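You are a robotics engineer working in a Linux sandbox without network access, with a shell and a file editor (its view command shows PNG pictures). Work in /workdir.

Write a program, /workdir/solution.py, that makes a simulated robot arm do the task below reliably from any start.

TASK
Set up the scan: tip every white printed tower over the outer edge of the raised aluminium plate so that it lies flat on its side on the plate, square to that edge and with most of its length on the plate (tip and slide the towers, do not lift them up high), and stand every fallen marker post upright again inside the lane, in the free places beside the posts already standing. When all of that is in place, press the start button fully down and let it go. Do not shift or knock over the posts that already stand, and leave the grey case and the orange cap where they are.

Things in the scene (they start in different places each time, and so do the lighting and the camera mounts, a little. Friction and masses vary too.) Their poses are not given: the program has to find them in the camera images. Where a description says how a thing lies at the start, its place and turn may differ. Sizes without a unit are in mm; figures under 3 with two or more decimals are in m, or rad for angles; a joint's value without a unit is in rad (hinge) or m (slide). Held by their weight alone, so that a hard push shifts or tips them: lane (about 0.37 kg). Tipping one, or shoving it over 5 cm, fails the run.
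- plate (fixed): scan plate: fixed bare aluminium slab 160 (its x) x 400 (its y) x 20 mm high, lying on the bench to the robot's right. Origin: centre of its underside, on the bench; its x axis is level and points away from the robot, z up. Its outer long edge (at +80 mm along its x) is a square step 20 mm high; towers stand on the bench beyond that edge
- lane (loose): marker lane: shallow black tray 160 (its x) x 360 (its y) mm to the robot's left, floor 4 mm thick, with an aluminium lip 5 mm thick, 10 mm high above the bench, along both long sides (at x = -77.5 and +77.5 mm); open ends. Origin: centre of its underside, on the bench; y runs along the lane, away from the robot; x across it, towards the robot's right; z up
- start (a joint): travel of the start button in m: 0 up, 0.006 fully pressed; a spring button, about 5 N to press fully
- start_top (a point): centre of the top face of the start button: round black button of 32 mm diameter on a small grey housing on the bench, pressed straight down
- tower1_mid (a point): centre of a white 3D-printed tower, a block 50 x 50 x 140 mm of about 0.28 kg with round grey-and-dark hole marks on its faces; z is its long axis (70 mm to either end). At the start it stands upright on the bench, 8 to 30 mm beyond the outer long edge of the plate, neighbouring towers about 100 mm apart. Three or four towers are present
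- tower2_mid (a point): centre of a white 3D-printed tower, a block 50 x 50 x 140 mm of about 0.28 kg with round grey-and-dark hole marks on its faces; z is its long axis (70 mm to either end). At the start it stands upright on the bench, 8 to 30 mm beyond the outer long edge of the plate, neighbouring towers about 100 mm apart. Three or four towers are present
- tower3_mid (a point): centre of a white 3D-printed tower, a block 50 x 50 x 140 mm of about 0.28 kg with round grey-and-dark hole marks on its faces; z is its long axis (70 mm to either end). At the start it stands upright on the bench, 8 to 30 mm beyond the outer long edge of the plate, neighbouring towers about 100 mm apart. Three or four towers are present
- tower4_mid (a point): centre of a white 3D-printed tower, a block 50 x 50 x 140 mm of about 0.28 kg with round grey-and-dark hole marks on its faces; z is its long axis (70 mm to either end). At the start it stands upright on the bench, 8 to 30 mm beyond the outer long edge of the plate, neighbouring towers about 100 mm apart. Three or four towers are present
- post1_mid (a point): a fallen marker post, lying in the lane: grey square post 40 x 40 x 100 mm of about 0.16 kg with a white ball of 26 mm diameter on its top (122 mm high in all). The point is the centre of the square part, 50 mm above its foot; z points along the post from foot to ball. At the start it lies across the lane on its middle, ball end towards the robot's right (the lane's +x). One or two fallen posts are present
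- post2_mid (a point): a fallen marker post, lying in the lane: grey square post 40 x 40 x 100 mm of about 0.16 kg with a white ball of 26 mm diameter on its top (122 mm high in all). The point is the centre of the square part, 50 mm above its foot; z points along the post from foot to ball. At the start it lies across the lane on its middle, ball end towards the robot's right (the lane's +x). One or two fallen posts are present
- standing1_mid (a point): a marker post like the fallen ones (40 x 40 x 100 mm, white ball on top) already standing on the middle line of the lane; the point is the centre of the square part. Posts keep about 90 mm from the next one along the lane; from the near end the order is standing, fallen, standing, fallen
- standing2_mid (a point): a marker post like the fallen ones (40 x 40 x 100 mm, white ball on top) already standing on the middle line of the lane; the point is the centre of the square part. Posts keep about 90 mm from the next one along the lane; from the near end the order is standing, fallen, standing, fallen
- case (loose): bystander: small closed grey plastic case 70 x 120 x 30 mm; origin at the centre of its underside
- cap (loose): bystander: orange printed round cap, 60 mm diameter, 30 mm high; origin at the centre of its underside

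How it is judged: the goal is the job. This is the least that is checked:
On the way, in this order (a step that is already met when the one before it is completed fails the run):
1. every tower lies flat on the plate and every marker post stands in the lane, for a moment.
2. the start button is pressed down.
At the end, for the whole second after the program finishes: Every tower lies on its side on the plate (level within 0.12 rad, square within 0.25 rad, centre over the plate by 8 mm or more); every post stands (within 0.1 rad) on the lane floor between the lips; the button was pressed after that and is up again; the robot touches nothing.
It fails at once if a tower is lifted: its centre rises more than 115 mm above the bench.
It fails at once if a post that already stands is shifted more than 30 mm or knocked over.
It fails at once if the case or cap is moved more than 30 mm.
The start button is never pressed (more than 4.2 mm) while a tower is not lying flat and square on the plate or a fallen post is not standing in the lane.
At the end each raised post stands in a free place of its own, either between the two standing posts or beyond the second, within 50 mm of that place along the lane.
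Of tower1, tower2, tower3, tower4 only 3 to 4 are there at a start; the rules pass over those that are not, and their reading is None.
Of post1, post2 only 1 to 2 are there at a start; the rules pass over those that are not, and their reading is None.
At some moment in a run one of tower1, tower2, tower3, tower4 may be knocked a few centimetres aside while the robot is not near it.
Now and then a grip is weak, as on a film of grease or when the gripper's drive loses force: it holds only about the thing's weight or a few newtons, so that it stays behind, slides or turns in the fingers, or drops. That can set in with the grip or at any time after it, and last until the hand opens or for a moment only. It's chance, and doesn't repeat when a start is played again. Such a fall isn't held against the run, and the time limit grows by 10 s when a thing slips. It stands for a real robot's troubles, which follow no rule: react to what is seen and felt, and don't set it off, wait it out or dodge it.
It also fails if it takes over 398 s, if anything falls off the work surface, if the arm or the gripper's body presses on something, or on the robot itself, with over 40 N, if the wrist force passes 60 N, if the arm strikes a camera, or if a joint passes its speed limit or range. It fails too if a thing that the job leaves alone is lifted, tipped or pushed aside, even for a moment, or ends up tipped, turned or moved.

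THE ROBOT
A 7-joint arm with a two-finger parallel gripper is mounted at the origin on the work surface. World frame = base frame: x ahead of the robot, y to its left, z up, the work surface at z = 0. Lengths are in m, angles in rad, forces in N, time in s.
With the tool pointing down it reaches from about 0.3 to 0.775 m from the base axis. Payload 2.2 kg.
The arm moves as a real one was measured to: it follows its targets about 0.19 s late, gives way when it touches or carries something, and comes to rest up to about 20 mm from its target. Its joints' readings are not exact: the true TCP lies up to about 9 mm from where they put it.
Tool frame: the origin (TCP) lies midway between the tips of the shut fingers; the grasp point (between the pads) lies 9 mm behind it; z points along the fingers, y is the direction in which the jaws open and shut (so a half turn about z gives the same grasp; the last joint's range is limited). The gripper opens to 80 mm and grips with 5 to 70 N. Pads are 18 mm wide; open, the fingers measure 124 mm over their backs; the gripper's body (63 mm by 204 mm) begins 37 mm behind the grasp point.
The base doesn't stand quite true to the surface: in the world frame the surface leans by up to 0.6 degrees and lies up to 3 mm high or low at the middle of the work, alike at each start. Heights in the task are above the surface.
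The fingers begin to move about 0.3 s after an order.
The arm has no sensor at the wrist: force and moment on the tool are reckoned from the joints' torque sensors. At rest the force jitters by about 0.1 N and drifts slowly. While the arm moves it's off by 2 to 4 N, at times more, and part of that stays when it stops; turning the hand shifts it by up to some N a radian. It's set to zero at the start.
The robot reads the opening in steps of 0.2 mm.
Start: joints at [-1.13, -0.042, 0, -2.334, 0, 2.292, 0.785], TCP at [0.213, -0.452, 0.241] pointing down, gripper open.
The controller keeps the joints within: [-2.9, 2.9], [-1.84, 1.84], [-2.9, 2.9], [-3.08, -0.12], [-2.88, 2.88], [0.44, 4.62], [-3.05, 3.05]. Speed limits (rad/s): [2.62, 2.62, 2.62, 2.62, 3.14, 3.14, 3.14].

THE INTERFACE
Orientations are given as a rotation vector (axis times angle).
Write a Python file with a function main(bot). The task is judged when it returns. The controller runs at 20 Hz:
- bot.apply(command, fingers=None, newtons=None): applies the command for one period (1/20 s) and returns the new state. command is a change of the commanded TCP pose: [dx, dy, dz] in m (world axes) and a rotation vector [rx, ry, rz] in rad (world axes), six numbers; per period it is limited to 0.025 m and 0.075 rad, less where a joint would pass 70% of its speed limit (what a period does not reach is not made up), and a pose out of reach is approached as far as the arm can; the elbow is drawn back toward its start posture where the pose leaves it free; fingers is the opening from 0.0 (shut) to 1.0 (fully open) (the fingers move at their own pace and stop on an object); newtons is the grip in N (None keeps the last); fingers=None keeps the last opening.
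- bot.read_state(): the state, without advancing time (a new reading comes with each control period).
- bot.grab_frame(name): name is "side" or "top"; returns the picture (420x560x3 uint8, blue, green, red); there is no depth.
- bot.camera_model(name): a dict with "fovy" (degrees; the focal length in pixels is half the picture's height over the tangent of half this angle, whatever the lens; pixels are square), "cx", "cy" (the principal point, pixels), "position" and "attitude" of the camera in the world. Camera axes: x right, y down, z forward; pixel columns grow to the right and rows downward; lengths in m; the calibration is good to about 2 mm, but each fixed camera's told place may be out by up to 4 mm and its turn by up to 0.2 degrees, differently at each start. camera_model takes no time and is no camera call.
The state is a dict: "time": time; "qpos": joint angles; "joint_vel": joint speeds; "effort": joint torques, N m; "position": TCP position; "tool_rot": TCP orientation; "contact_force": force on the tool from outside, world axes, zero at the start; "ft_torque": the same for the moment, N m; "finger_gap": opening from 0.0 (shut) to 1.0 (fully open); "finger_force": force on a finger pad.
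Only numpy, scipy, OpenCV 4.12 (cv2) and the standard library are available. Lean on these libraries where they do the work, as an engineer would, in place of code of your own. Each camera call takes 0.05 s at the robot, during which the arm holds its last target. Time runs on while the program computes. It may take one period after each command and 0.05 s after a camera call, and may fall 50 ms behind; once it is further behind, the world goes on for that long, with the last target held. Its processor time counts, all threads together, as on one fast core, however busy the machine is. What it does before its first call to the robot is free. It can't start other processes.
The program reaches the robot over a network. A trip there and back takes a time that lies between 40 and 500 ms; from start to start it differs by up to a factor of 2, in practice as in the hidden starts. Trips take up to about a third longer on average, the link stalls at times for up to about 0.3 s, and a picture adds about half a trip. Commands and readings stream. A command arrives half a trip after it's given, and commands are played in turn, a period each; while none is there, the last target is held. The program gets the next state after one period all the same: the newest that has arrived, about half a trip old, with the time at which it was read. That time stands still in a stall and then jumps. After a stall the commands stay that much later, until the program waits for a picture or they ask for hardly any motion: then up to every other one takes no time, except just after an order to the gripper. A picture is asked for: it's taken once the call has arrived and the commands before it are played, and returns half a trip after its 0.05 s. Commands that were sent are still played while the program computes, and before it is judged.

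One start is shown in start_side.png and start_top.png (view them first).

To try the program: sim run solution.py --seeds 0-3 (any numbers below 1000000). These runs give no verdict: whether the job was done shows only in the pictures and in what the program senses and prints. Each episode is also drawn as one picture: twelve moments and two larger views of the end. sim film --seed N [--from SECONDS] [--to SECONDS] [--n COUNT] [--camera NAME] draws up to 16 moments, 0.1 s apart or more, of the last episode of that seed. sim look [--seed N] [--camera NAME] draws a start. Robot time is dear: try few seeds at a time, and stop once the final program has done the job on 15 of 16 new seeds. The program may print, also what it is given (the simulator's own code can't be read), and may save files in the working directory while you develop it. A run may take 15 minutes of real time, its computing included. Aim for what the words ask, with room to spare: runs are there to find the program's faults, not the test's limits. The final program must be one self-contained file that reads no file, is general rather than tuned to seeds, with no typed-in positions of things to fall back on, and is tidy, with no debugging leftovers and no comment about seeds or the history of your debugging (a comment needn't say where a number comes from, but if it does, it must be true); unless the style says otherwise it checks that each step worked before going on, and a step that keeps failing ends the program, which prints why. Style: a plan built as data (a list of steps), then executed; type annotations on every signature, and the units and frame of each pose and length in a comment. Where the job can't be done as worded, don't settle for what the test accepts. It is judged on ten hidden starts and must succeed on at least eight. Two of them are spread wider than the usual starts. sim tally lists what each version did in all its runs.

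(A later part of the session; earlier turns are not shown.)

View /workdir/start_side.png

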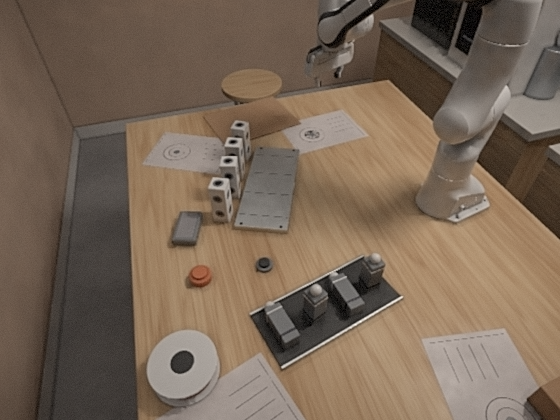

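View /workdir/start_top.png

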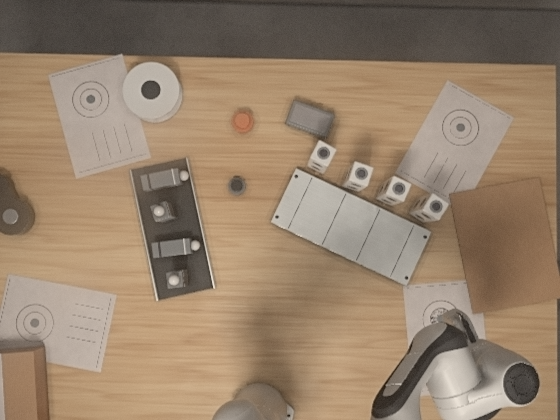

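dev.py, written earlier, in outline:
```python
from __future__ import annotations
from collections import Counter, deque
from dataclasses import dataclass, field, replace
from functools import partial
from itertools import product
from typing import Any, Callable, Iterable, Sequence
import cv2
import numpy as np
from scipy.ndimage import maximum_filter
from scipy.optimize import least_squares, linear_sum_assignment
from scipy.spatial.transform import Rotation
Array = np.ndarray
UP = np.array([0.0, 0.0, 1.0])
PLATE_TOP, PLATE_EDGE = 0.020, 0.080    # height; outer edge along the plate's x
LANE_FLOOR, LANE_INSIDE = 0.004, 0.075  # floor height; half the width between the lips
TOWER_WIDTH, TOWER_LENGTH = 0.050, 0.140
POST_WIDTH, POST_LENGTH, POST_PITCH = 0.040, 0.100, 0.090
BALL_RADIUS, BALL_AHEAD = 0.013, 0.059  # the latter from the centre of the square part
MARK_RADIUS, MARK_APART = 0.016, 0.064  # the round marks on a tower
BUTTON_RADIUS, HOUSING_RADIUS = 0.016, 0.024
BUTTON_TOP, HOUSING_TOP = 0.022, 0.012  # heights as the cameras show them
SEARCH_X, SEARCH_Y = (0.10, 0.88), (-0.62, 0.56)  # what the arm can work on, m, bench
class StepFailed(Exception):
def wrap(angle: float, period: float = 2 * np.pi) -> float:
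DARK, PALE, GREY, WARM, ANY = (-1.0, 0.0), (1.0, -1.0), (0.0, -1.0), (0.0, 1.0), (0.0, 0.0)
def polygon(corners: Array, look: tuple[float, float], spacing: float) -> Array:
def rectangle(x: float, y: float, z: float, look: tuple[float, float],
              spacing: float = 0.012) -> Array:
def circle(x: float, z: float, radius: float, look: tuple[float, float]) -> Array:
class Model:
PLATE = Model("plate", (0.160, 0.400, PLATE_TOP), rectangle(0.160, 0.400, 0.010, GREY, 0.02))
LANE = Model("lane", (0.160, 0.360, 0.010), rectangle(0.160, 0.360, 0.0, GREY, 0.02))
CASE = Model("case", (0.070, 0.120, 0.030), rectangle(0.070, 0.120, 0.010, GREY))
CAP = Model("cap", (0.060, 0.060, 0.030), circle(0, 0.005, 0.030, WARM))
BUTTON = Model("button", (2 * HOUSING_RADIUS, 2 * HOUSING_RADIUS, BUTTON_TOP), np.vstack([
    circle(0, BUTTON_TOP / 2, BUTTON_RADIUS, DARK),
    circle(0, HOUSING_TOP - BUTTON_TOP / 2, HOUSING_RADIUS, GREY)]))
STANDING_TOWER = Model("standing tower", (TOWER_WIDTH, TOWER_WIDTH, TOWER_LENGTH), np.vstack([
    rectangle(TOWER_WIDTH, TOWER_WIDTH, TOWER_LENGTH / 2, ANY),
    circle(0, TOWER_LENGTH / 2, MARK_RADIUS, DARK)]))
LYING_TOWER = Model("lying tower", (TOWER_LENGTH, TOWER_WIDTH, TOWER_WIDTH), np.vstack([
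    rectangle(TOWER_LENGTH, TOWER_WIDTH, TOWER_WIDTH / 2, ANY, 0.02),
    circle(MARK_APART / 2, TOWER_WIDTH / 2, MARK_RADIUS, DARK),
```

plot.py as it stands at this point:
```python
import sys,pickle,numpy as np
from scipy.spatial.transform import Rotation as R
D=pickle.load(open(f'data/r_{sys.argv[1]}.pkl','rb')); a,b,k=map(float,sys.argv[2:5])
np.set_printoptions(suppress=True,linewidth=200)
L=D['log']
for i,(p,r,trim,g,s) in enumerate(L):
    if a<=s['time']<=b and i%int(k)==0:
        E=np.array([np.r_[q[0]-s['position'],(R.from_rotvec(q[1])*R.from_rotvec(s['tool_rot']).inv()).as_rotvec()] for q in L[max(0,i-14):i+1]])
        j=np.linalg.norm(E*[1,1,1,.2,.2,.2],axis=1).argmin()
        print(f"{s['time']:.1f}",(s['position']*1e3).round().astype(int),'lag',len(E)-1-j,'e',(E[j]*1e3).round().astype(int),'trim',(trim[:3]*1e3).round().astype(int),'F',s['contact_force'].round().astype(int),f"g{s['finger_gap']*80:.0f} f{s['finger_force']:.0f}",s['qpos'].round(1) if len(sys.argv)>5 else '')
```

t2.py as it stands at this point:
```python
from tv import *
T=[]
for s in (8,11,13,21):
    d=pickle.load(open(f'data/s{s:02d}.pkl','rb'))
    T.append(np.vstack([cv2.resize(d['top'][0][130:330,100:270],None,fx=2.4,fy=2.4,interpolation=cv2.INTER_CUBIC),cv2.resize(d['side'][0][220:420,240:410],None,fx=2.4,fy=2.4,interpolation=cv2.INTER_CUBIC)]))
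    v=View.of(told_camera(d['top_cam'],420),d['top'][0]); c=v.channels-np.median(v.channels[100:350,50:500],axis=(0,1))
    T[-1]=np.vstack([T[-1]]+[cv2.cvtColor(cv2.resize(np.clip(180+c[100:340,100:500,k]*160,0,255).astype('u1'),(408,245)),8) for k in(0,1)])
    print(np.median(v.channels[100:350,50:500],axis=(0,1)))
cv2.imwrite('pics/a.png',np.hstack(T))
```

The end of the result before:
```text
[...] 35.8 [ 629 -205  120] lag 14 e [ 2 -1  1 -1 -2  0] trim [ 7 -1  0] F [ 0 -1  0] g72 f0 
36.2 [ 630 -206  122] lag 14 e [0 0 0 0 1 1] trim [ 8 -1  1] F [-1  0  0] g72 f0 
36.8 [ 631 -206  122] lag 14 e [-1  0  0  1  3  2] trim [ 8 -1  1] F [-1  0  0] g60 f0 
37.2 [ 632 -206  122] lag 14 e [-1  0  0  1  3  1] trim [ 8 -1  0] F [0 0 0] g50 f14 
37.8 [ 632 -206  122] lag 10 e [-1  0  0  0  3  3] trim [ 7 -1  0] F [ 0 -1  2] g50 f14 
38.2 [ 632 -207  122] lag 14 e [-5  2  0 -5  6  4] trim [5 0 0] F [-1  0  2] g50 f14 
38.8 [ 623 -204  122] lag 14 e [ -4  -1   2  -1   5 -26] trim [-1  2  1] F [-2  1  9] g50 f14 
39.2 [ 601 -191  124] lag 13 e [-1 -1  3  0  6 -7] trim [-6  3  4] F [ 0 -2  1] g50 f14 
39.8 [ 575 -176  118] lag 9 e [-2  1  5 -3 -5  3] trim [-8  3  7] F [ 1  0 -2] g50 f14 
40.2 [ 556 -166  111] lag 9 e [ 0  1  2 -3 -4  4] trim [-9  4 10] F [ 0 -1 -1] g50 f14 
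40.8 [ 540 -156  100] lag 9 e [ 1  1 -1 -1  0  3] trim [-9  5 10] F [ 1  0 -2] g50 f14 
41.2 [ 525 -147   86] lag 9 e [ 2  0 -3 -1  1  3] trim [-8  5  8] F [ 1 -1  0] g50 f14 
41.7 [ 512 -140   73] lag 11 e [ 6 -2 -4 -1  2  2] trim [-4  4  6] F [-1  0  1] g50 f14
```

```bash
cd /workdir; cat > t3.py <<'E'
import sys,pickle,glob,numpy as np,cv2
import dev; from dev import *
np.set_printoptions(suppress=True,linewidth=200)
def fk(q):
    a=[0,0,0,.0825,-.0825,0,.088];d=[.333,0,.316,0,.384,0,0];al=[0,-1,1,1,-1,1,1];T=np.eye(4)
    for i in range(7):
        ca,sa=np.cos(al[i]*np.pi/2),np.sin(al[i]*np.pi/2);c,s=np.cos(q[i]),np.sin(q[i])
        T=T@np.array([[c,-s,0,a[i]],[s*ca,c*ca,-sa,-sa*d[i]],[s*sa,c*sa,ca,ca*d[i]],[0,0,0,1]])
    return T[:3,3]+T[:3,2]*(.107+.1034),T
if __name__=='__main__':
  obs=[]
  for k,f in enumerate(sorted(glob.glob('data/e2_*'))):
    D=pickle.load(open(f,'rb')); cams=[Camera(**c) for c in D['cams']]
    for name,row in D['shots']:
        for s,pics in row:
            if s['finger_gap']>.1: continue
            r=Rotation.from_rotvec(s['tool_rot']);pt=s['position']+r.apply([0,0,-.009])
            for c,p,n in zip(cams,pics,'ts'):
                if (name,n) in(('lane +','t'),('lane -','s'),('plate out','s')): continue
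                obs.append((max(k-1,0),s['qpos'],c,find_pads(View.of(c,p),pt,r)[0],name+n))
    print(fk(s['qpos'])[0]-pt)
  def res(x): return np.concatenate([c.project(fk(q+x[:7]*.004)[0]+x[7+3*k:10+3*k]*.004)-u for k,q,c,u,_ in obs]+[x*.3])
  F=least_squares(res,np.zeros(16)); print(F.x*4); print([(o[4],r.round(1).tolist()) for o,r in zip(obs,F.fun[:2*len(obs)].reshape(-1,2))])
  for n,q in dict(cal=[-0.44,0.48,0.48,-1.98,1.34,2.09,-1.56],bad=[-0.57,-1.11,1.6,-2.7,2.84,2.31,2.15],g1=[-0.05,0.58,0.32,-2.26,1.18,2.34,-1.88],p1=[0.96,0.44,-0.21,-2.14,-0.58,2.1,0.16],g2=[-0.05,0.9,0.39,-1.65,0.57,2.35,-1.33],p2=[0.95,0.95,-0.36,-1.35,-0.5,1.8,-0.11],pc=[-1.14,0.46,0.3,-1.92,0.82,1.54,1.49],t=[-0.35,0.58,0.04,-1.77,-0.03,2.35,0.93]).items():
    print(n,((fk(q)[0]-fk(q+F.x[:7]*.004)[0])*1e3).round(1))
E
python3 t3.py; cat > crop.py <<'E'
import sys,pickle,numpy as np,cv2
D=pickle.load(open(f'data/r_{sys.argv[1]}.pkl','rb')); a,b=map(float,sys.argv[2:4]); box={'top':(90,130,290,330),'side':(230,200,430,400)} if len(sys.argv)<5 else {'top':(240,130,480,370),'side':(150,70,390,310)}
T={'top':[],'side':[]}
for t,n,p in D['rec']:
    if a<=t<=b: x0,y0,x1,y1=box[n]; im=cv2.resize(p[y0:y1,x0:x1],(500,500),interpolation=cv2.INTER_CUBIC); cv2.putText(im,f'{t:.0f}',(5,20),0,.7,(0,255,255),2); T[n].append(im)
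cv2.imwrite('pics/a.png',np.vstack([np.hstack(T[n][:4]) for n in T]))
E
python3 crop.py 431817 160 200
```

View /workdir/pics/a.png

```text
[ 0.00032521 -0.00037357  0.00083614]
[ 0.00003795  0.00018684 -0.00006044]
[ 0.00003653  0.0001866  -0.000062  ]
[ 0.00002317  0.00018818 -0.00006366]
[ -1.269741     0.46195207   7.42501696 -12.41303487  -5.11569065  10.20361838  -0.           4.16262432  -3.72173135   1.90741008   3.81354544   1.64511032  -2.28685879   1.61598688  -5.44148051
  -2.73622869]
[('plate outt', [0.8, -0.1]), ('lane outt', [0.9, -1.6]), ('lane outs', [0.0, -4.0]), ('lane +s', [1.2, 6.8]), ('lane -t', [0.1, -1.5]), ('platet', [0.9, 0.6]), ('plates', [0.3, -0.3]), ('lanet', [-1.0, 0.2]), ('lanes', [0.8, -1.2]), ('platet', [0.1, -0.4]), ('plates', [-0.5, 0.7]), ('lanet', [-0.3, 0.5]), ('lanes', [0.3, -0.7]), ('platet', [0.5, 0.2]), ('plates', [0.3, 1.0]), ('lanet', [-0.6, -0.5]), ('lanes', [0.0, -0.5])]
cal [ 4.8 -3.1  5.4]
bad [-0.2  9.4  6. ]
g1 [ 6.9 -0.5  3.1]
p1 [ 4.9 -0.1  4.4]
g2 [ 5.  -2.8  3. ]
p2 [3.  0.1 6.1]
pc [ 0.9 -4.7  4.5]
t [ 1.8 -4.6  4.5]
```

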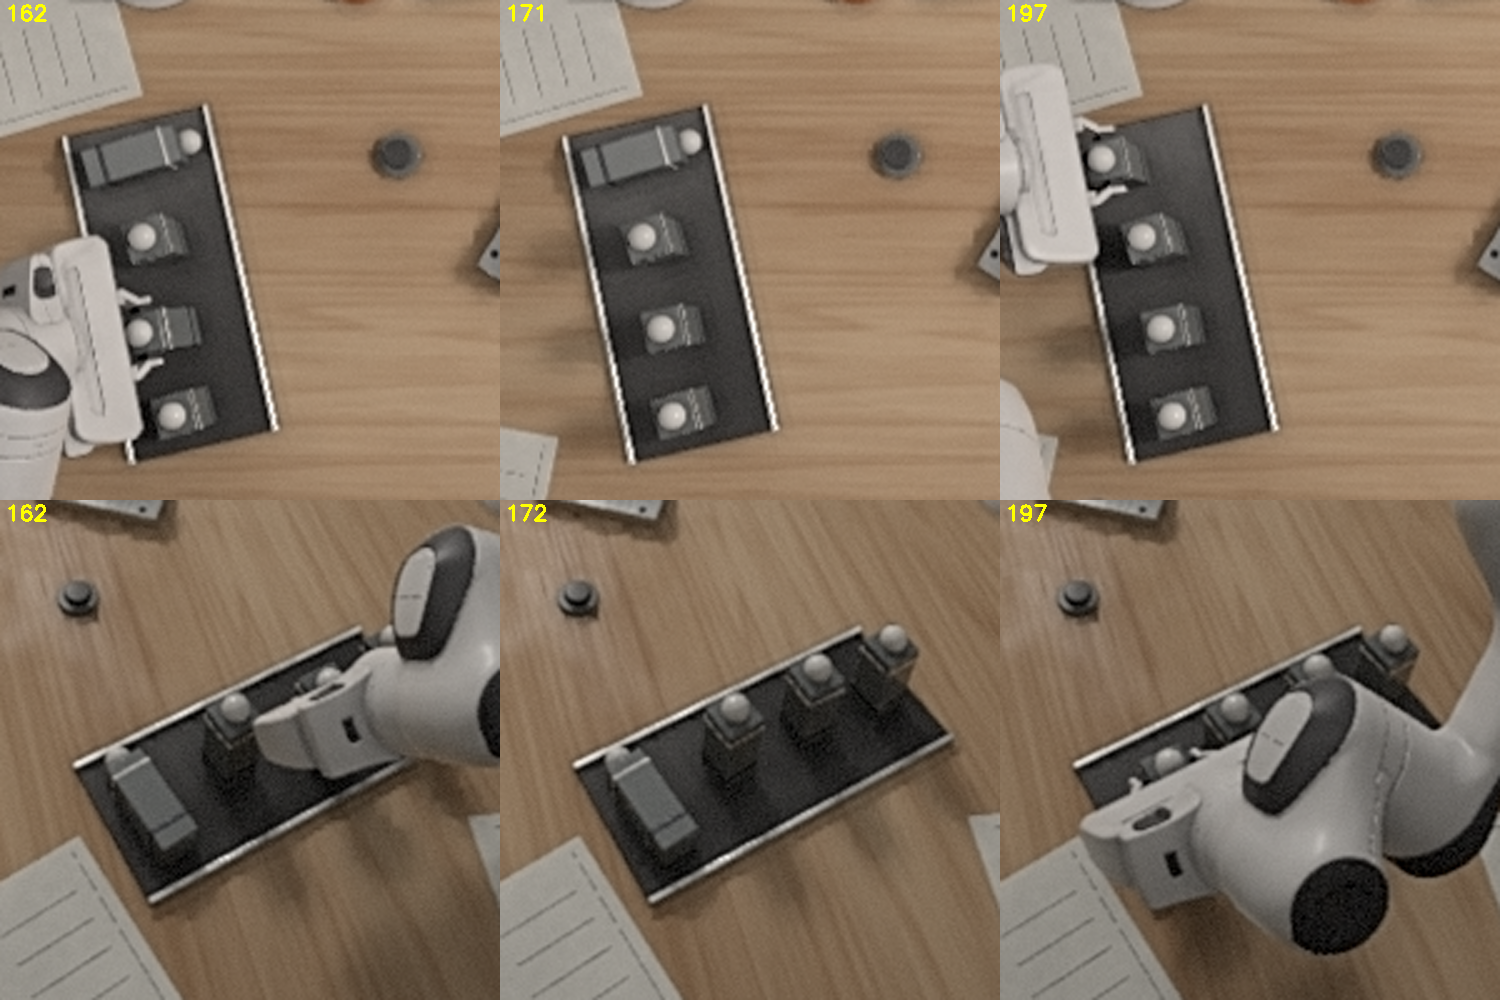

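```bash
cd /workdir; python3 plot.py 431817 41.5 47 6; cat > t4.py <<'E'
import pickle,dev; from dev import *
D=pickle.load(open('data/r_431817.pkl','rb')); cams=[Camera(**c) for c in D['cams']]
views=[View.of(c,r[2]) for c,r in zip(cams,D['rec'][-2:])]
plate=find_slab(views[0],PLATE,-1); tw=find_towers(views,plate)
for ap in (.06,.064,.067,.07,.073,.076):
    M=Model('l',LYING_TOWER.size,np.vstack([rectangle(.14,.05,.025,ANY,.02),circle(ap/2,.025,.016,DARK),circle(-ap/2,.025,.016,DARK)]))
    T=[refine(views,replace(t,model=M),airborne=True) for t in tw]
    print(ap,np.mean([[support(v,t) for v in views] for t in T],0).round(2),[round(t.pitch,3) for t in T],[round(wrap(t.yaw-plate.yaw,np.pi),3) for t in T])
E
python3 t4.py; python3 crop.py 431817 45 125 t
```

View /workdir/pics/a.png

```text
41.7 [ 512 -140   73] lag 11 e [ 6 -2 -4 -1  2  2] trim [-4  4  6] F [-1  0  1] g50 f14 
42.0 [ 507 -136   61] lag 12 e [ 7 -3 -2 -2  0  2] trim [-2  3  4] F [-2  0 -1] g50 f14 
42.3 [ 502 -132   55] lag 9 e [ 0  0 -4 -2 -2  3] trim [-1  3  2] F [-1  0  1] g50 f14 
42.6 [ 494 -125   48] lag 10 e [-1 -1  3 -3 -4  2] trim [-1  3  1] F [-1 -2  0] g50 f14 
43.0 [ 488 -121   44] lag 13 e [-1 -1  7 -3 -6  1] trim [-1  3  1] F [-1 -1 -2] g50 f14 
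43.2 [ 488 -121   45] lag 14 e [-3  0  7 -3 -6  1] trim [-1  3  1] F [-1 -1 -3] g50 f14 
43.5 [ 488 -121   45] lag 14 e [-3  0  7 -3 -6  1] trim [-1  3  1] F [-1 -1 -2] g52 f0 
43.9 [ 487 -121   45] lag 14 e [-2  0  6 -3 -6  1] trim [-1  3  1] F [-1 -1 -1] g71 f0 
44.1 [ 487 -121   45] lag 14 e [-2  0  6 -3 -6  1] trim [-1  3  1] F [-1 -1 -1] g72 f0 
44.5 [ 487 -121   45] lag 14 e [-2  0  6 -3 -6  1] trim [-2  2  4] F [-1 -1 -1] g72 f0 
44.8 [ 489 -121   51] lag 12 e [-4  0  0 -1  4  1] trim [-3  2  6] F [-1  0 -1] g72 f0 
45.0 [ 492 -122   82] lag 10 e [-7  1 -2  4 22  1] trim [-6  3  6] F [-1  1  0] g72 f0 
45.4 [ 490 -122  122] lag 9 e [-5  1 -2  4 19  1] trim [-9  3  6] F [-3  0  0] g72 f0 
45.6 [ 485 -121  156] lag 9 e [-1  0 -1  2  9  1] trim [-10   3   5] F [-1  0  0] g72 f0 
45.9 [ 480 -120  185] lag 9 e [ 4 -2  0  2  4  1] trim [-10   3   5] F [-3 -1  1] g72 f0 
46.2 [ 479 -119  190] lag 7 e [ 6 -2  0  1  3  1] trim [-10   3   5] F [-1 -1  0] g72 f0 
46.5 [ 477 -119  197] lag 10 e [ 7 -2 -2 -1 -6  1] trim [-10   3   5] F [-2 -1 -1] g72 f0 
46.9 [ 467 -154  230] lag 9 e [ 7  1  0  8  2 20] trim [-10   3   5] F [-1  2  1] g72 f0 
0.06 [0.66 0.82] [np.float64(-0.035), np.float64(0.046), np.float64(-0.043), np.float64(-0.049), np.float64(0.013)] [np.float64(-0.029), np.float64(-0.039), np.float64(-0.036), np.float64(-0.054), np.float64(0.041)]
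0.064 [0.62 0.8 ] [np.float64(-0.043), np.float64(0.052), np.float64(-0.054), np.float64(-0.073), np.float64(-0.012)] [np.float64(-0.035), np.float64(-0.044), np.float64(-0.041), np.float64(-0.063), np.float64(0.01)]
0.067 [0.57 0.77] [np.float64(-0.053), np.float64(0.054), np.float64(-0.058), np.float64(-0.078), np.float64(-0.025)] [np.float64(-0.04), np.float64(-0.046), np.float64(-0.049), np.float64(-0.068), np.float64(0.0)]
0.07 [0.52 0.72] [np.float64(-0.053), np.float64(0.057), np.float64(-0.052), np.float64(-0.08), np.float64(-0.031)] [np.float64(-0.041), np.float64(-0.043), np.float64(-0.044), np.float64(-0.074), np.float64(-0.011)]
0.073 [0.48 0.67] [np.float64(-0.052), np.float64(0.056), np.float64(-0.054), np.float64(-0.072), np.float64(-0.04)] [np.float64(-0.038), np.float64(-0.047), np.float64(-0.041), np.float64(-0.062), np.float64(-0.025)]
0.076 [0.44 0.63] [np.float64(-0.053), np.float64(0.048), np.float64(-0.052), np.float64(-0.072), np.float64(-0.052)] [np.float64(-0.041), np.float64(-0.042), np.float64(-0.042), np.float64(-0.069), np.float64(-0.033)]
```

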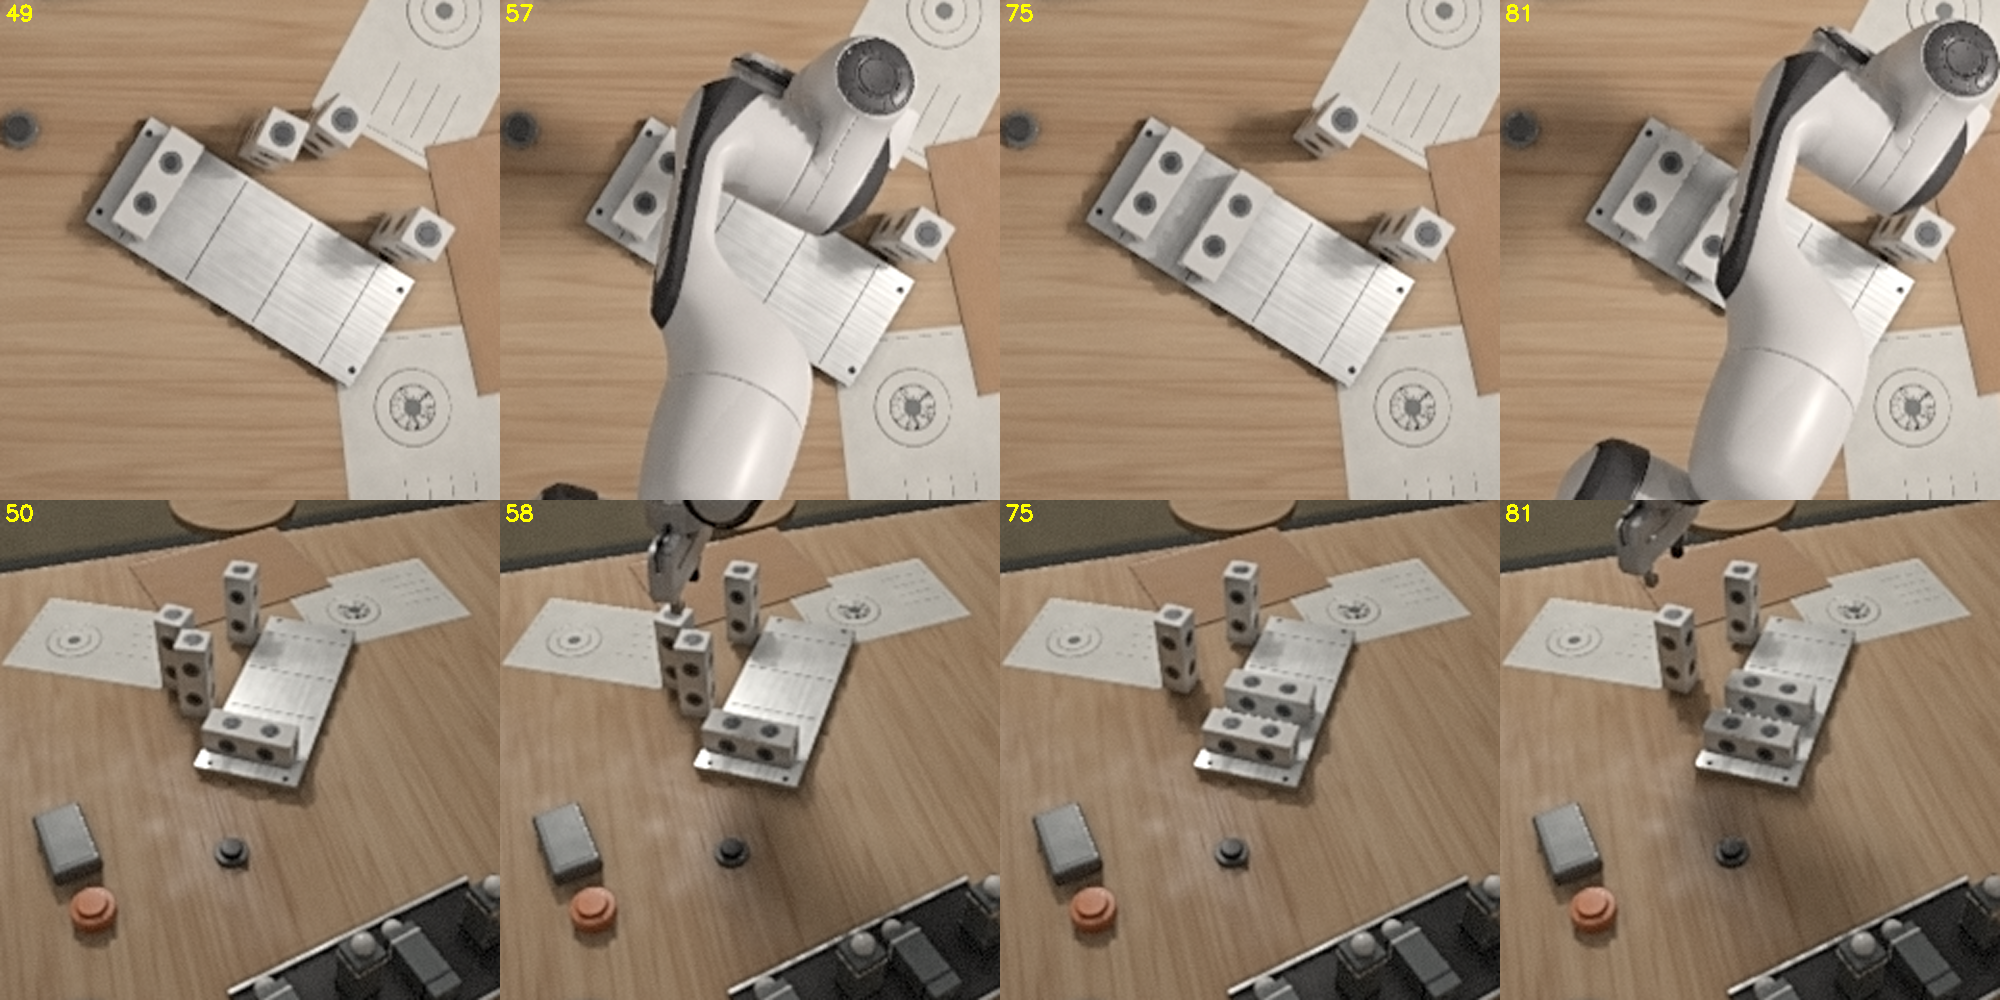

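```bash
cd /workdir; sed -i 's/(.06,.064,.067,.07,.073,.076)/(.052,.054,.056,.058,.06)/; s/,\[round(t.pitch,3).*$/,np.round([t.pitch for t in T],2),np.round([plate.local(t.centre) for t in T[4:]],3))/' t4.py; python3 t4.py; cat > t5.py <<'E'
import pickle,numpy as np
from scipy.spatial.transform import Rotation as R
np.set_printoptions(suppress=True,linewidth=200,precision=2)
def jac(q):
    a=[0,0,0,.0825,-.0825,0,.088];d=[.333,0,.316,0,.384,0,0];al=[0,-1,1,1,-1,1,1];T=np.eye(4);Z=[];O=[]
    for i in range(7):
        ca,sa=np.cos(al[i]*np.pi/2),np.sin(al[i]*np.pi/2);c,s=np.cos(q[i]),np.sin(q[i])
        T=T@np.array([[c,-s,0,a[i]],[s*ca,c*ca,-sa,-sa*d[i]],[s*sa,c*sa,ca,ca*d[i]],[0,0,0,1]]);Z.append(T[:3,2]);O.append(T[:3,3])
    p=T[:3,3]+T[:3,2]*.2194
    return np.c_[np.cross(Z,p-np.array(O)),Z].T
L=pickle.load(open('data/r_431817.pkl','rb'))['log']
t=np.array([l[4]['time'] for l in L]);Q=np.array([l[4]['qpos'] for l in L]);P=np.array([l[4]['position'] for l in L]);RR=R.from_rotvec([l[4]['tool_rot'] for l in L])
C=np.array([l[0]+l[2][:3] for l in L]);CR=R.from_rotvec([l[2][3:] for l in L])*R.from_rotvec([l[1] for l in L])
J=np.array([jac(q) for q in Q]); V=np.gradient(Q,axis=0)/.05
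from scipy.ndimage import uniform_filter1d
V=uniform_filter1d(V,3,axis=0)
S=np.zeros_like(Q)
for i in range(1,len(Q)): S[i]=np.clip(S[i-1]+(Q[i]-Q[i-1])/.001,-1,1)
slow=np.array([np.abs(V[max(0,i-12):i+6]).max()<.45 and l[3]>0 and abs(l[4]['contact_force']).max()<4 for i,l in enumerate(L)]); idx=np.where(slow)[0]; print(len(idx))
W=np.array([1,1,1,.2,.2,.2])
for lag in (4,6,8):
    E=np.c_[C[idx-lag]-P[idx],(CR[idx-lag]*RR[idx].inv()).as_rotvec()]*W
    Jw=J[idx]*W[:,None]
    A=np.concatenate([Jw*S[idx][:,None],Jw*V[idx][:,None],Jw],2).reshape(-1,21)
    x=np.linalg.lstsq(A,E.ravel(),rcond=None)[0]; r=E-(A@x).reshape(-1,6)
    print(lag,'fric mrad',x[:7]*1e3,'lag',x[7:14],'const',x[14:]*1e3,'\n  rms',E.std(0)*1e3,r.std(0)*1e3)
E
python3 t5.py
```

```text
0.052 [0.55 0.76] [-0.01  0.03 -0.02 -0.03  0.05] [[ 0.006 -0.115  0.021]]
0.054 [0.59 0.79] [-0.02  0.03 -0.02 -0.03  0.05] [[ 0.006 -0.116  0.02 ]]
0.056 [0.62 0.81] [-0.03  0.03 -0.02 -0.03  0.05] [[ 0.006 -0.116  0.021]]
0.058 [0.65 0.82] [-0.03  0.04 -0.04 -0.04  0.04] [[ 0.006 -0.116  0.021]]
0.06 [0.66 0.82] [-0.03  0.05 -0.04 -0.05  0.01] [[ 0.005 -0.117  0.02 ]]
2026
4 fric mrad [ 2.2   0.62  2.34 -2.69  3.88  3.   11.27] lag [0.31 0.3  0.21 0.32 0.35 0.33 0.38] const [ 14.1   -5.03  -9.06 -12.     6.45   6.85   4.93] 
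  rms [ 7.78  4.95 15.31  6.04  2.72  3.65] [4.67 5.71 7.44 2.18 2.28 2.21]
6 fric mrad [ 2.24  0.69  2.96 -1.97  4.04  3.69 11.95] lag [0.23 0.2  0.14 0.22 0.25 0.23 0.28] const [ 13.82  -4.26  -8.21 -11.06   6.67   6.51   4.8 ] 
  rms [ 6.72  4.56 11.43  4.8   2.58  3.41] [4.33 5.46 6.88 2.06 2.12 2.11]
8 fric mrad [ 2.29  0.84  3.35 -1.44  4.3   4.39 12.54] lag [0.15 0.11 0.06 0.12 0.15 0.13 0.18] const [ 13.61  -3.75  -7.64 -10.44   6.6    6.29   4.88] 
  rms [5.81 4.28 8.33 3.63 2.5  3.19] [4.11 5.34 6.78 2.   2.01 2.06]
```

```bash
cd /workdir; cat >> t5.py <<'E'
print('per segment')
seg=np.cumsum(np.r_[0,np.diff(idx)>30])
def dm(X):
    X=X.copy()
    for s in np.unique(seg): X[seg==s]-=X[seg==s].mean(0)
    return X
for lag in (6,8,10):
    E0=np.c_[C[idx-lag]-P[idx],(CR[idx-lag]*RR[idx].inv()).as_rotvec()]*W;E=dm(E0)
    A0=np.concatenate([Jw*S[idx][:,None],Jw*V[idx][:,None]],2);A=dm(A0).reshape(-1,14)
    x=np.linalg.lstsq(A,E.ravel(),rcond=None)[0]; r=E-(A@x).reshape(-1,6)
    print(lag,'fric mrad',x[:7]*1e3,'lag',x[7:14],'\n  rms',E.std(0)*1e3,r.std(0)*1e3)
print(np.array([np.r_[t[idx][seg==s][0],(E0-A0@x)[seg==s].mean(0)*1e3] for s in np.unique(seg)]).round(1))
E
python3 t5.py | sed -n '/per seg/,$p'
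```

```text
per segment
6 fric mrad [ 3.04  5.78  1.23  1.75  6.86  7.64 13.61] lag [0.11 0.17 0.12 0.26 0.24 0.21 0.24] 
  rms [6.19 3.28 7.14 3.36 2.28 3.03] [3.43 2.04 3.47 1.18 1.71 1.67]
8 fric mrad [ 3.04  6.05  1.63  2.29  7.33  8.32 14.35] lag [0.03 0.08 0.04 0.17 0.14 0.12 0.15] 
  rms [5.03 2.7  4.52 2.49 2.16 2.83] [3.16 1.9  3.14 1.06 1.58 1.6 ]
10 fric mrad [ 3.05  6.27  1.23  2.72  7.87  8.98 14.94] lag [-0.07 -0.01 -0.05  0.07  0.03  0.02  0.04] 
  rms [4.   2.46 3.38 1.76 2.09 2.67] [3.02 1.91 3.14 1.   1.49 1.56]
[[  9.8  -0.2   4.8   7.2  -1.4  -1.9  -2. ]
 [ 15.1   2.1  -1.7   4.9  -0.8  -0.7  -2.8]
 [ 20.   -3.    3.4  -0.9   0.5  -0.8  -0.8]
 [ 29.4   0.8  -0.1   6.2  -0.5  -1.5   0.1]
 [ 44.1  -4.8   1.2   2.6  -2.4  -1.1   1.4]
 [ 54.    0.5   0.1   6.7  -0.5  -1.2  -0.1]
 [ 69.8  -3.9   3.8   5.6  -1.8  -1.    1.1]
 [ 79.8   0.1  -0.2   6.9  -0.1  -1.8  -0.1]
 [ 95.6  -3.9   3.2   2.7  -0.3  -1.8   0.7]
 [104.9  -0.1  -0.4   6.4  -0.7  -1.2  -0.2]
 [119.2  -3.5   4.6   4.3  -1.   -0.7   1.6]
 [132.1  -5.    2.6  -8.6   3.8   1.6  -5.7]
 [145.7  -8.5   9.6 -10.   -0.7   3.    1. ]
 [165.2  -8.8   9.3 -13.8   1.1   3.3  -4.8]
 [177.6  -7.2   8.7  -8.3  -1.7   2.6  -0.3]
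 [200.5  -8.3   7.6 -10.2  -0.9   1.7  -5. ]
 [212.5  -6.4   7.4  -7.9   4.6   1.1  -1. ]
 [224.2 -13.5   7.3 -15.3   5.3   3.   -0.9]]
```

```bash
cd /workdir; python3 plot.py 431817 163 168 5; echo;  python3 plot.py 431817 198 203 5; echo; python3 plot.py 431817 183 190 6
```

```text
163.2 [418 268  95] lag 14 e [-1  1  0 13  4  0] trim [-3  8 -9] F [-1  0  1] g40 f45 
163.4 [418 268  95] lag 14 e [-1  0 -3 15  5 -1] trim [-3  8 -9] F [-1  0  3] g40 f45 
163.7 [418 268  95] lag 14 e [-1  0 -5 16  6 -2] trim [-3  8 -9] F [-2  1  5] g40 f45 
163.9 [418 268  95] lag 0 e [-1  0 -8 17  7 -3] trim [-3  8 -9] F [-1  1  6] g40 f45 
164.2 [418 268  95] lag 3 e [-1  0 -7 18  7 -3] trim [-3  8 -9] F [-1  1  4] g40 f45 
164.4 [418 268  95] lag 8 e [-1  0 -7 19  8 -4] trim [-3  8 -9] F [0 1 3] g40 f45 
164.7 [418 268  94] lag 13 e [-1  0 -7 21  9 -4] trim [-3  8 -9] F [0 1 2] g43 f0 
164.9 [419 266  92] lag 14 e [-2  2 -5 26  7 -2] trim [-3  8 -9] F [ 1 -1  0] g61 f0 
165.2 [419 266  92] lag 14 e [-2  2 -5 27  8 -2] trim [-3  8 -9] F [ 0 -1  0] g62 f0 
165.4 [419 266  92] lag 0 e [-2  2 -1 27  9 -3] trim [ -4   9 -10] F [-1 -1  1] g62 f0 
165.7 [419 266  92] lag 5 e [-2  2 -1 27  9 -3] trim [ -5  10 -10] F [-1 -1  0] g62 f0 
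165.9 [421 268  95] lag 9 e [-5  0  1 23 15 -3] trim [ -6  10 -11] F [-1  0  0] g62 f0 
166.2 [425 272 115] lag 10 e [-8 -3  1 11 32  6] trim [ -8  10 -11] F [1 1 0] g62 f0 
166.4 [425 273 150] lag 9 e [-8 -5  2  1 35 12] trim [-11   8 -10] F [0 0 0] g62 f0 
166.7 [424 272 177] lag 9 e [-7 -4  2 -6 27 13] trim [-13   7 -10] F [1 0 0] g62 f0 
166.9 [422 272 186] lag 11 e [-6 -3  0 -9 17  9] trim [-13   7 -10] F [0 1 0] g62 f0 
167.2 [420 271 186] lag 14 e [-3 -3  1 -4 12  7] trim [-13   7 -10] F [1 1 0] g62 f0 
167.4 [418 268 207] lag 10 e [-1  1 -3  4  9 14] trim [-13   7 -10] F [ 0  0 -1] g62 f0 
167.7 [441 223 228] lag 9 e [-3  1 -1  2 13 24] trim [-13   7 -10] F [0 1 1] g62 f0 
167.9 [470 143 229] lag 8 e [-2 -1 -2 38 -8  3] trim [-13   7 -10] F [ 1 -1  0] g62 f0 

198.1 [590 308  96] lag 14 e [ 1  1 -1 10  2  2] trim [-6  8 -3] F [0 0 0] g40 f45 
198.2 [590 308  96] lag 14 e [ 1  1 -3 11  2  2] trim [-6  8 -3] F [0 0 1] g40 f45 
198.6 [590 308  96] lag 14 e [ 1  1 -6 12  3  1] trim [-6  8 -3] F [-1  0  2] g40 f45 
198.8 [590 308  96] lag 14 e [ 1  1 -8 13  3  1] trim [-6  8 -3] F [-1  0  4] g40 f45 
199.1 [590 308  96] lag 14 e [  1   1 -11  14   3   1] trim [-6  8 -3] F [-1 -1  5] g40 f45 
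199.3 [590 308  96] lag 1 e [  1   0 -11  16   4   1] trim [-6  8 -3] F [-1 -1  5] g40 f45 
199.6 [590 308  96] lag 6 e [  1   0 -11  16   4   1] trim [-6  8 -3] F [0 0 3] g40 f45 
199.8 [590 308  96] lag 11 e [  1   0 -11  16   4   1] trim [-6  8 -3] F [0 0 3] g40 f45 
200.1 [590 307  93] lag 14 e [ 1  1 -9 19  4  3] trim [-6  8 -3] F [1 0 0] g54 f0 
200.3 [590 307  91] lag 14 e [ 1  1 -6 22  4  3] trim [-6  8 -3] F [ 0 -1  0] g61 f0 
200.6 [590 307  91] lag 0 e [ 1  1 -6 22  6  3] trim [-6  8 -4] F [0 0 0] g62 f0 
200.8 [591 307  91] lag 2 e [ 1  1  1 22  6  3] trim [-6  8 -5] F [1 0 0] g62 f0 
201.1 [591 307  92] lag 7 e [ 0  1  0 21  7  3] trim [-6  9 -5] F [0 1 0] g62 f0 
201.3 [596 309 102] lag 10 e [-5 -1  0 14 23  3] trim [-6  9 -5] F [0 1 0] g62 f0 
201.6 [598 313 133] lag 10 e [-7 -4 -2  1 36 12] trim [-8  8 -5] F [0 0 0] g62 f0 
201.8 [599 314 164] lag 9 e [-7 -6  1 -9 32 14] trim [-11   6  -5] F [1 1 0] g62 f0 
202.1 [598 315 186] lag 9 e [ -6  -6   1 -15  22  12] trim [-12   6  -5] F [ 1  0 -1] g62 f0 
202.3 [595 312 188] lag 8 e [ -4  -4   0 -13  10   9] trim [-12   6  -5] F [0 0 1] g62 f0 
202.6 [595 311 191] lag 10 e [-3 -3  0 -8  7  7] trim [-12   6  -5] F [ 0  0 -1] g62 f0 
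202.8 [596 303 223] lag 9 e [-3 -2  6  1 14 11] trim [-12   6  -5] F [-1  1  0] g62 f0 

183.1 [608 277  25] lag 14 e [-2 -2 -1 -9 -1  6] trim [ -2  12 -16] F [-1  1  1] g62 f0 
183.4 [608 277  25] lag 14 e [-2 -2 -1 -9 -1  5] trim [ -3  11 -16] F [-1  0  0] g62 f0 
183.7 [608 277  24] lag 14 e [-2 -2  0 -7  0  2] trim [ -4  10 -16] F [0 0 0] g62 f0 
184.0 [607 276  24] lag 14 e [-2 -1  0 -5  1 -2] trim [ -5   9 -16] F [0 1 0] g62 f0 
184.3 [607 276  24] lag 14 e [-2 -1  0 -3  3 -4] trim [ -6   9 -16] F [0 0 0] g62 f0 
184.6 [607 276  24] lag 14 e [-2 -1  1 -2  3 -5] trim [ -7   8 -16] F [0 0 0] g62 f0 
184.9 [608 276  24] lag 14 e [-2 -1  1 -2  4 -4] trim [ -8   8 -15] F [0 0 0] g62 f0 
185.2 [608 276  23] lag 14 e [-2 -1  1 -1  4 -4] trim [ -8   7 -15] F [0 0 0] g62 f0 
185.5 [607 276  23] lag 14 e [-1 -1  1 -1  4 -4] trim [ -8   7 -15] F [1 1 0] g62 f0 
185.8 [607 276  23] lag 14 e [-1 -1  2  0  4 -3] trim [ -8   7 -15] F [1 1 0] g42 f0 
186.1 [607 276  23] lag 14 e [-1 -1  2  0  4 -3] trim [ -8   7 -15] F [1 0 0] g40 f45 
186.4 [607 276  23] lag 14 e [-1  0  2  0  4 -3] trim [ -9   7 -15] F [1 0 0] g40 f45 
186.7 [607 276  23] lag 14 e [-1 -1  2  0  4 -3] trim [-10   7 -14] F [ 1  1 -1] g40 f45 
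187.0 [609 275  28] lag 14 e [-3  0  0 10 14 -9] trim [-10   7 -12] F [ 1  1 -3] g40 f45 
187.3 [608 279  45] lag 12 e [ -3  -2   2   8  12 -12] trim [-12   6  -9] F [ 1  0 -3] g40 f45 
187.6 [606 281  59] lag 12 e [ -1  -3   2  11   6 -12] trim [-13   5  -7] F [ 0  1 -2] g40 f45 
187.9 [604 280  68] lag 11 e [  0  -1   2   4  -4 -10] trim [-13   4  -6] F [ 0  2 -3] g40 f45 
188.2 [602 280  77] lag 11 e [ 1  0  1  8 -7 -6] trim [-13   4  -5] F [-1  1 -3] g40 f45 
188.5 [602 280  83] lag 11 e [ 1  1  0  8 -8 -3] trim [-12   4  -5] F [ 0  1 -3] g40 f45 
188.8 [601 281  86] lag 10 e [ 1  1  1  0 -9 -1] trim [-12   4  -5] F [-1  0 -2] g40 f45 
189.1 [601 283  88] lag 11 e [ 1  1  1  7 -5  0] trim [-11   5  -4] F [ 0  1 -3] g40 f45 
189.4 [601 284  90] lag 10 e [ 0  1  1  2 -5 -1] trim [-11   5  -4] F [ 0  1 -3] g40 f45 
189.7 [600 286  91] lag 10 e [ 1  0  1  3 -3 -1] trim [-11   6  -3] F [ 0  0 -3] g40 f45
```

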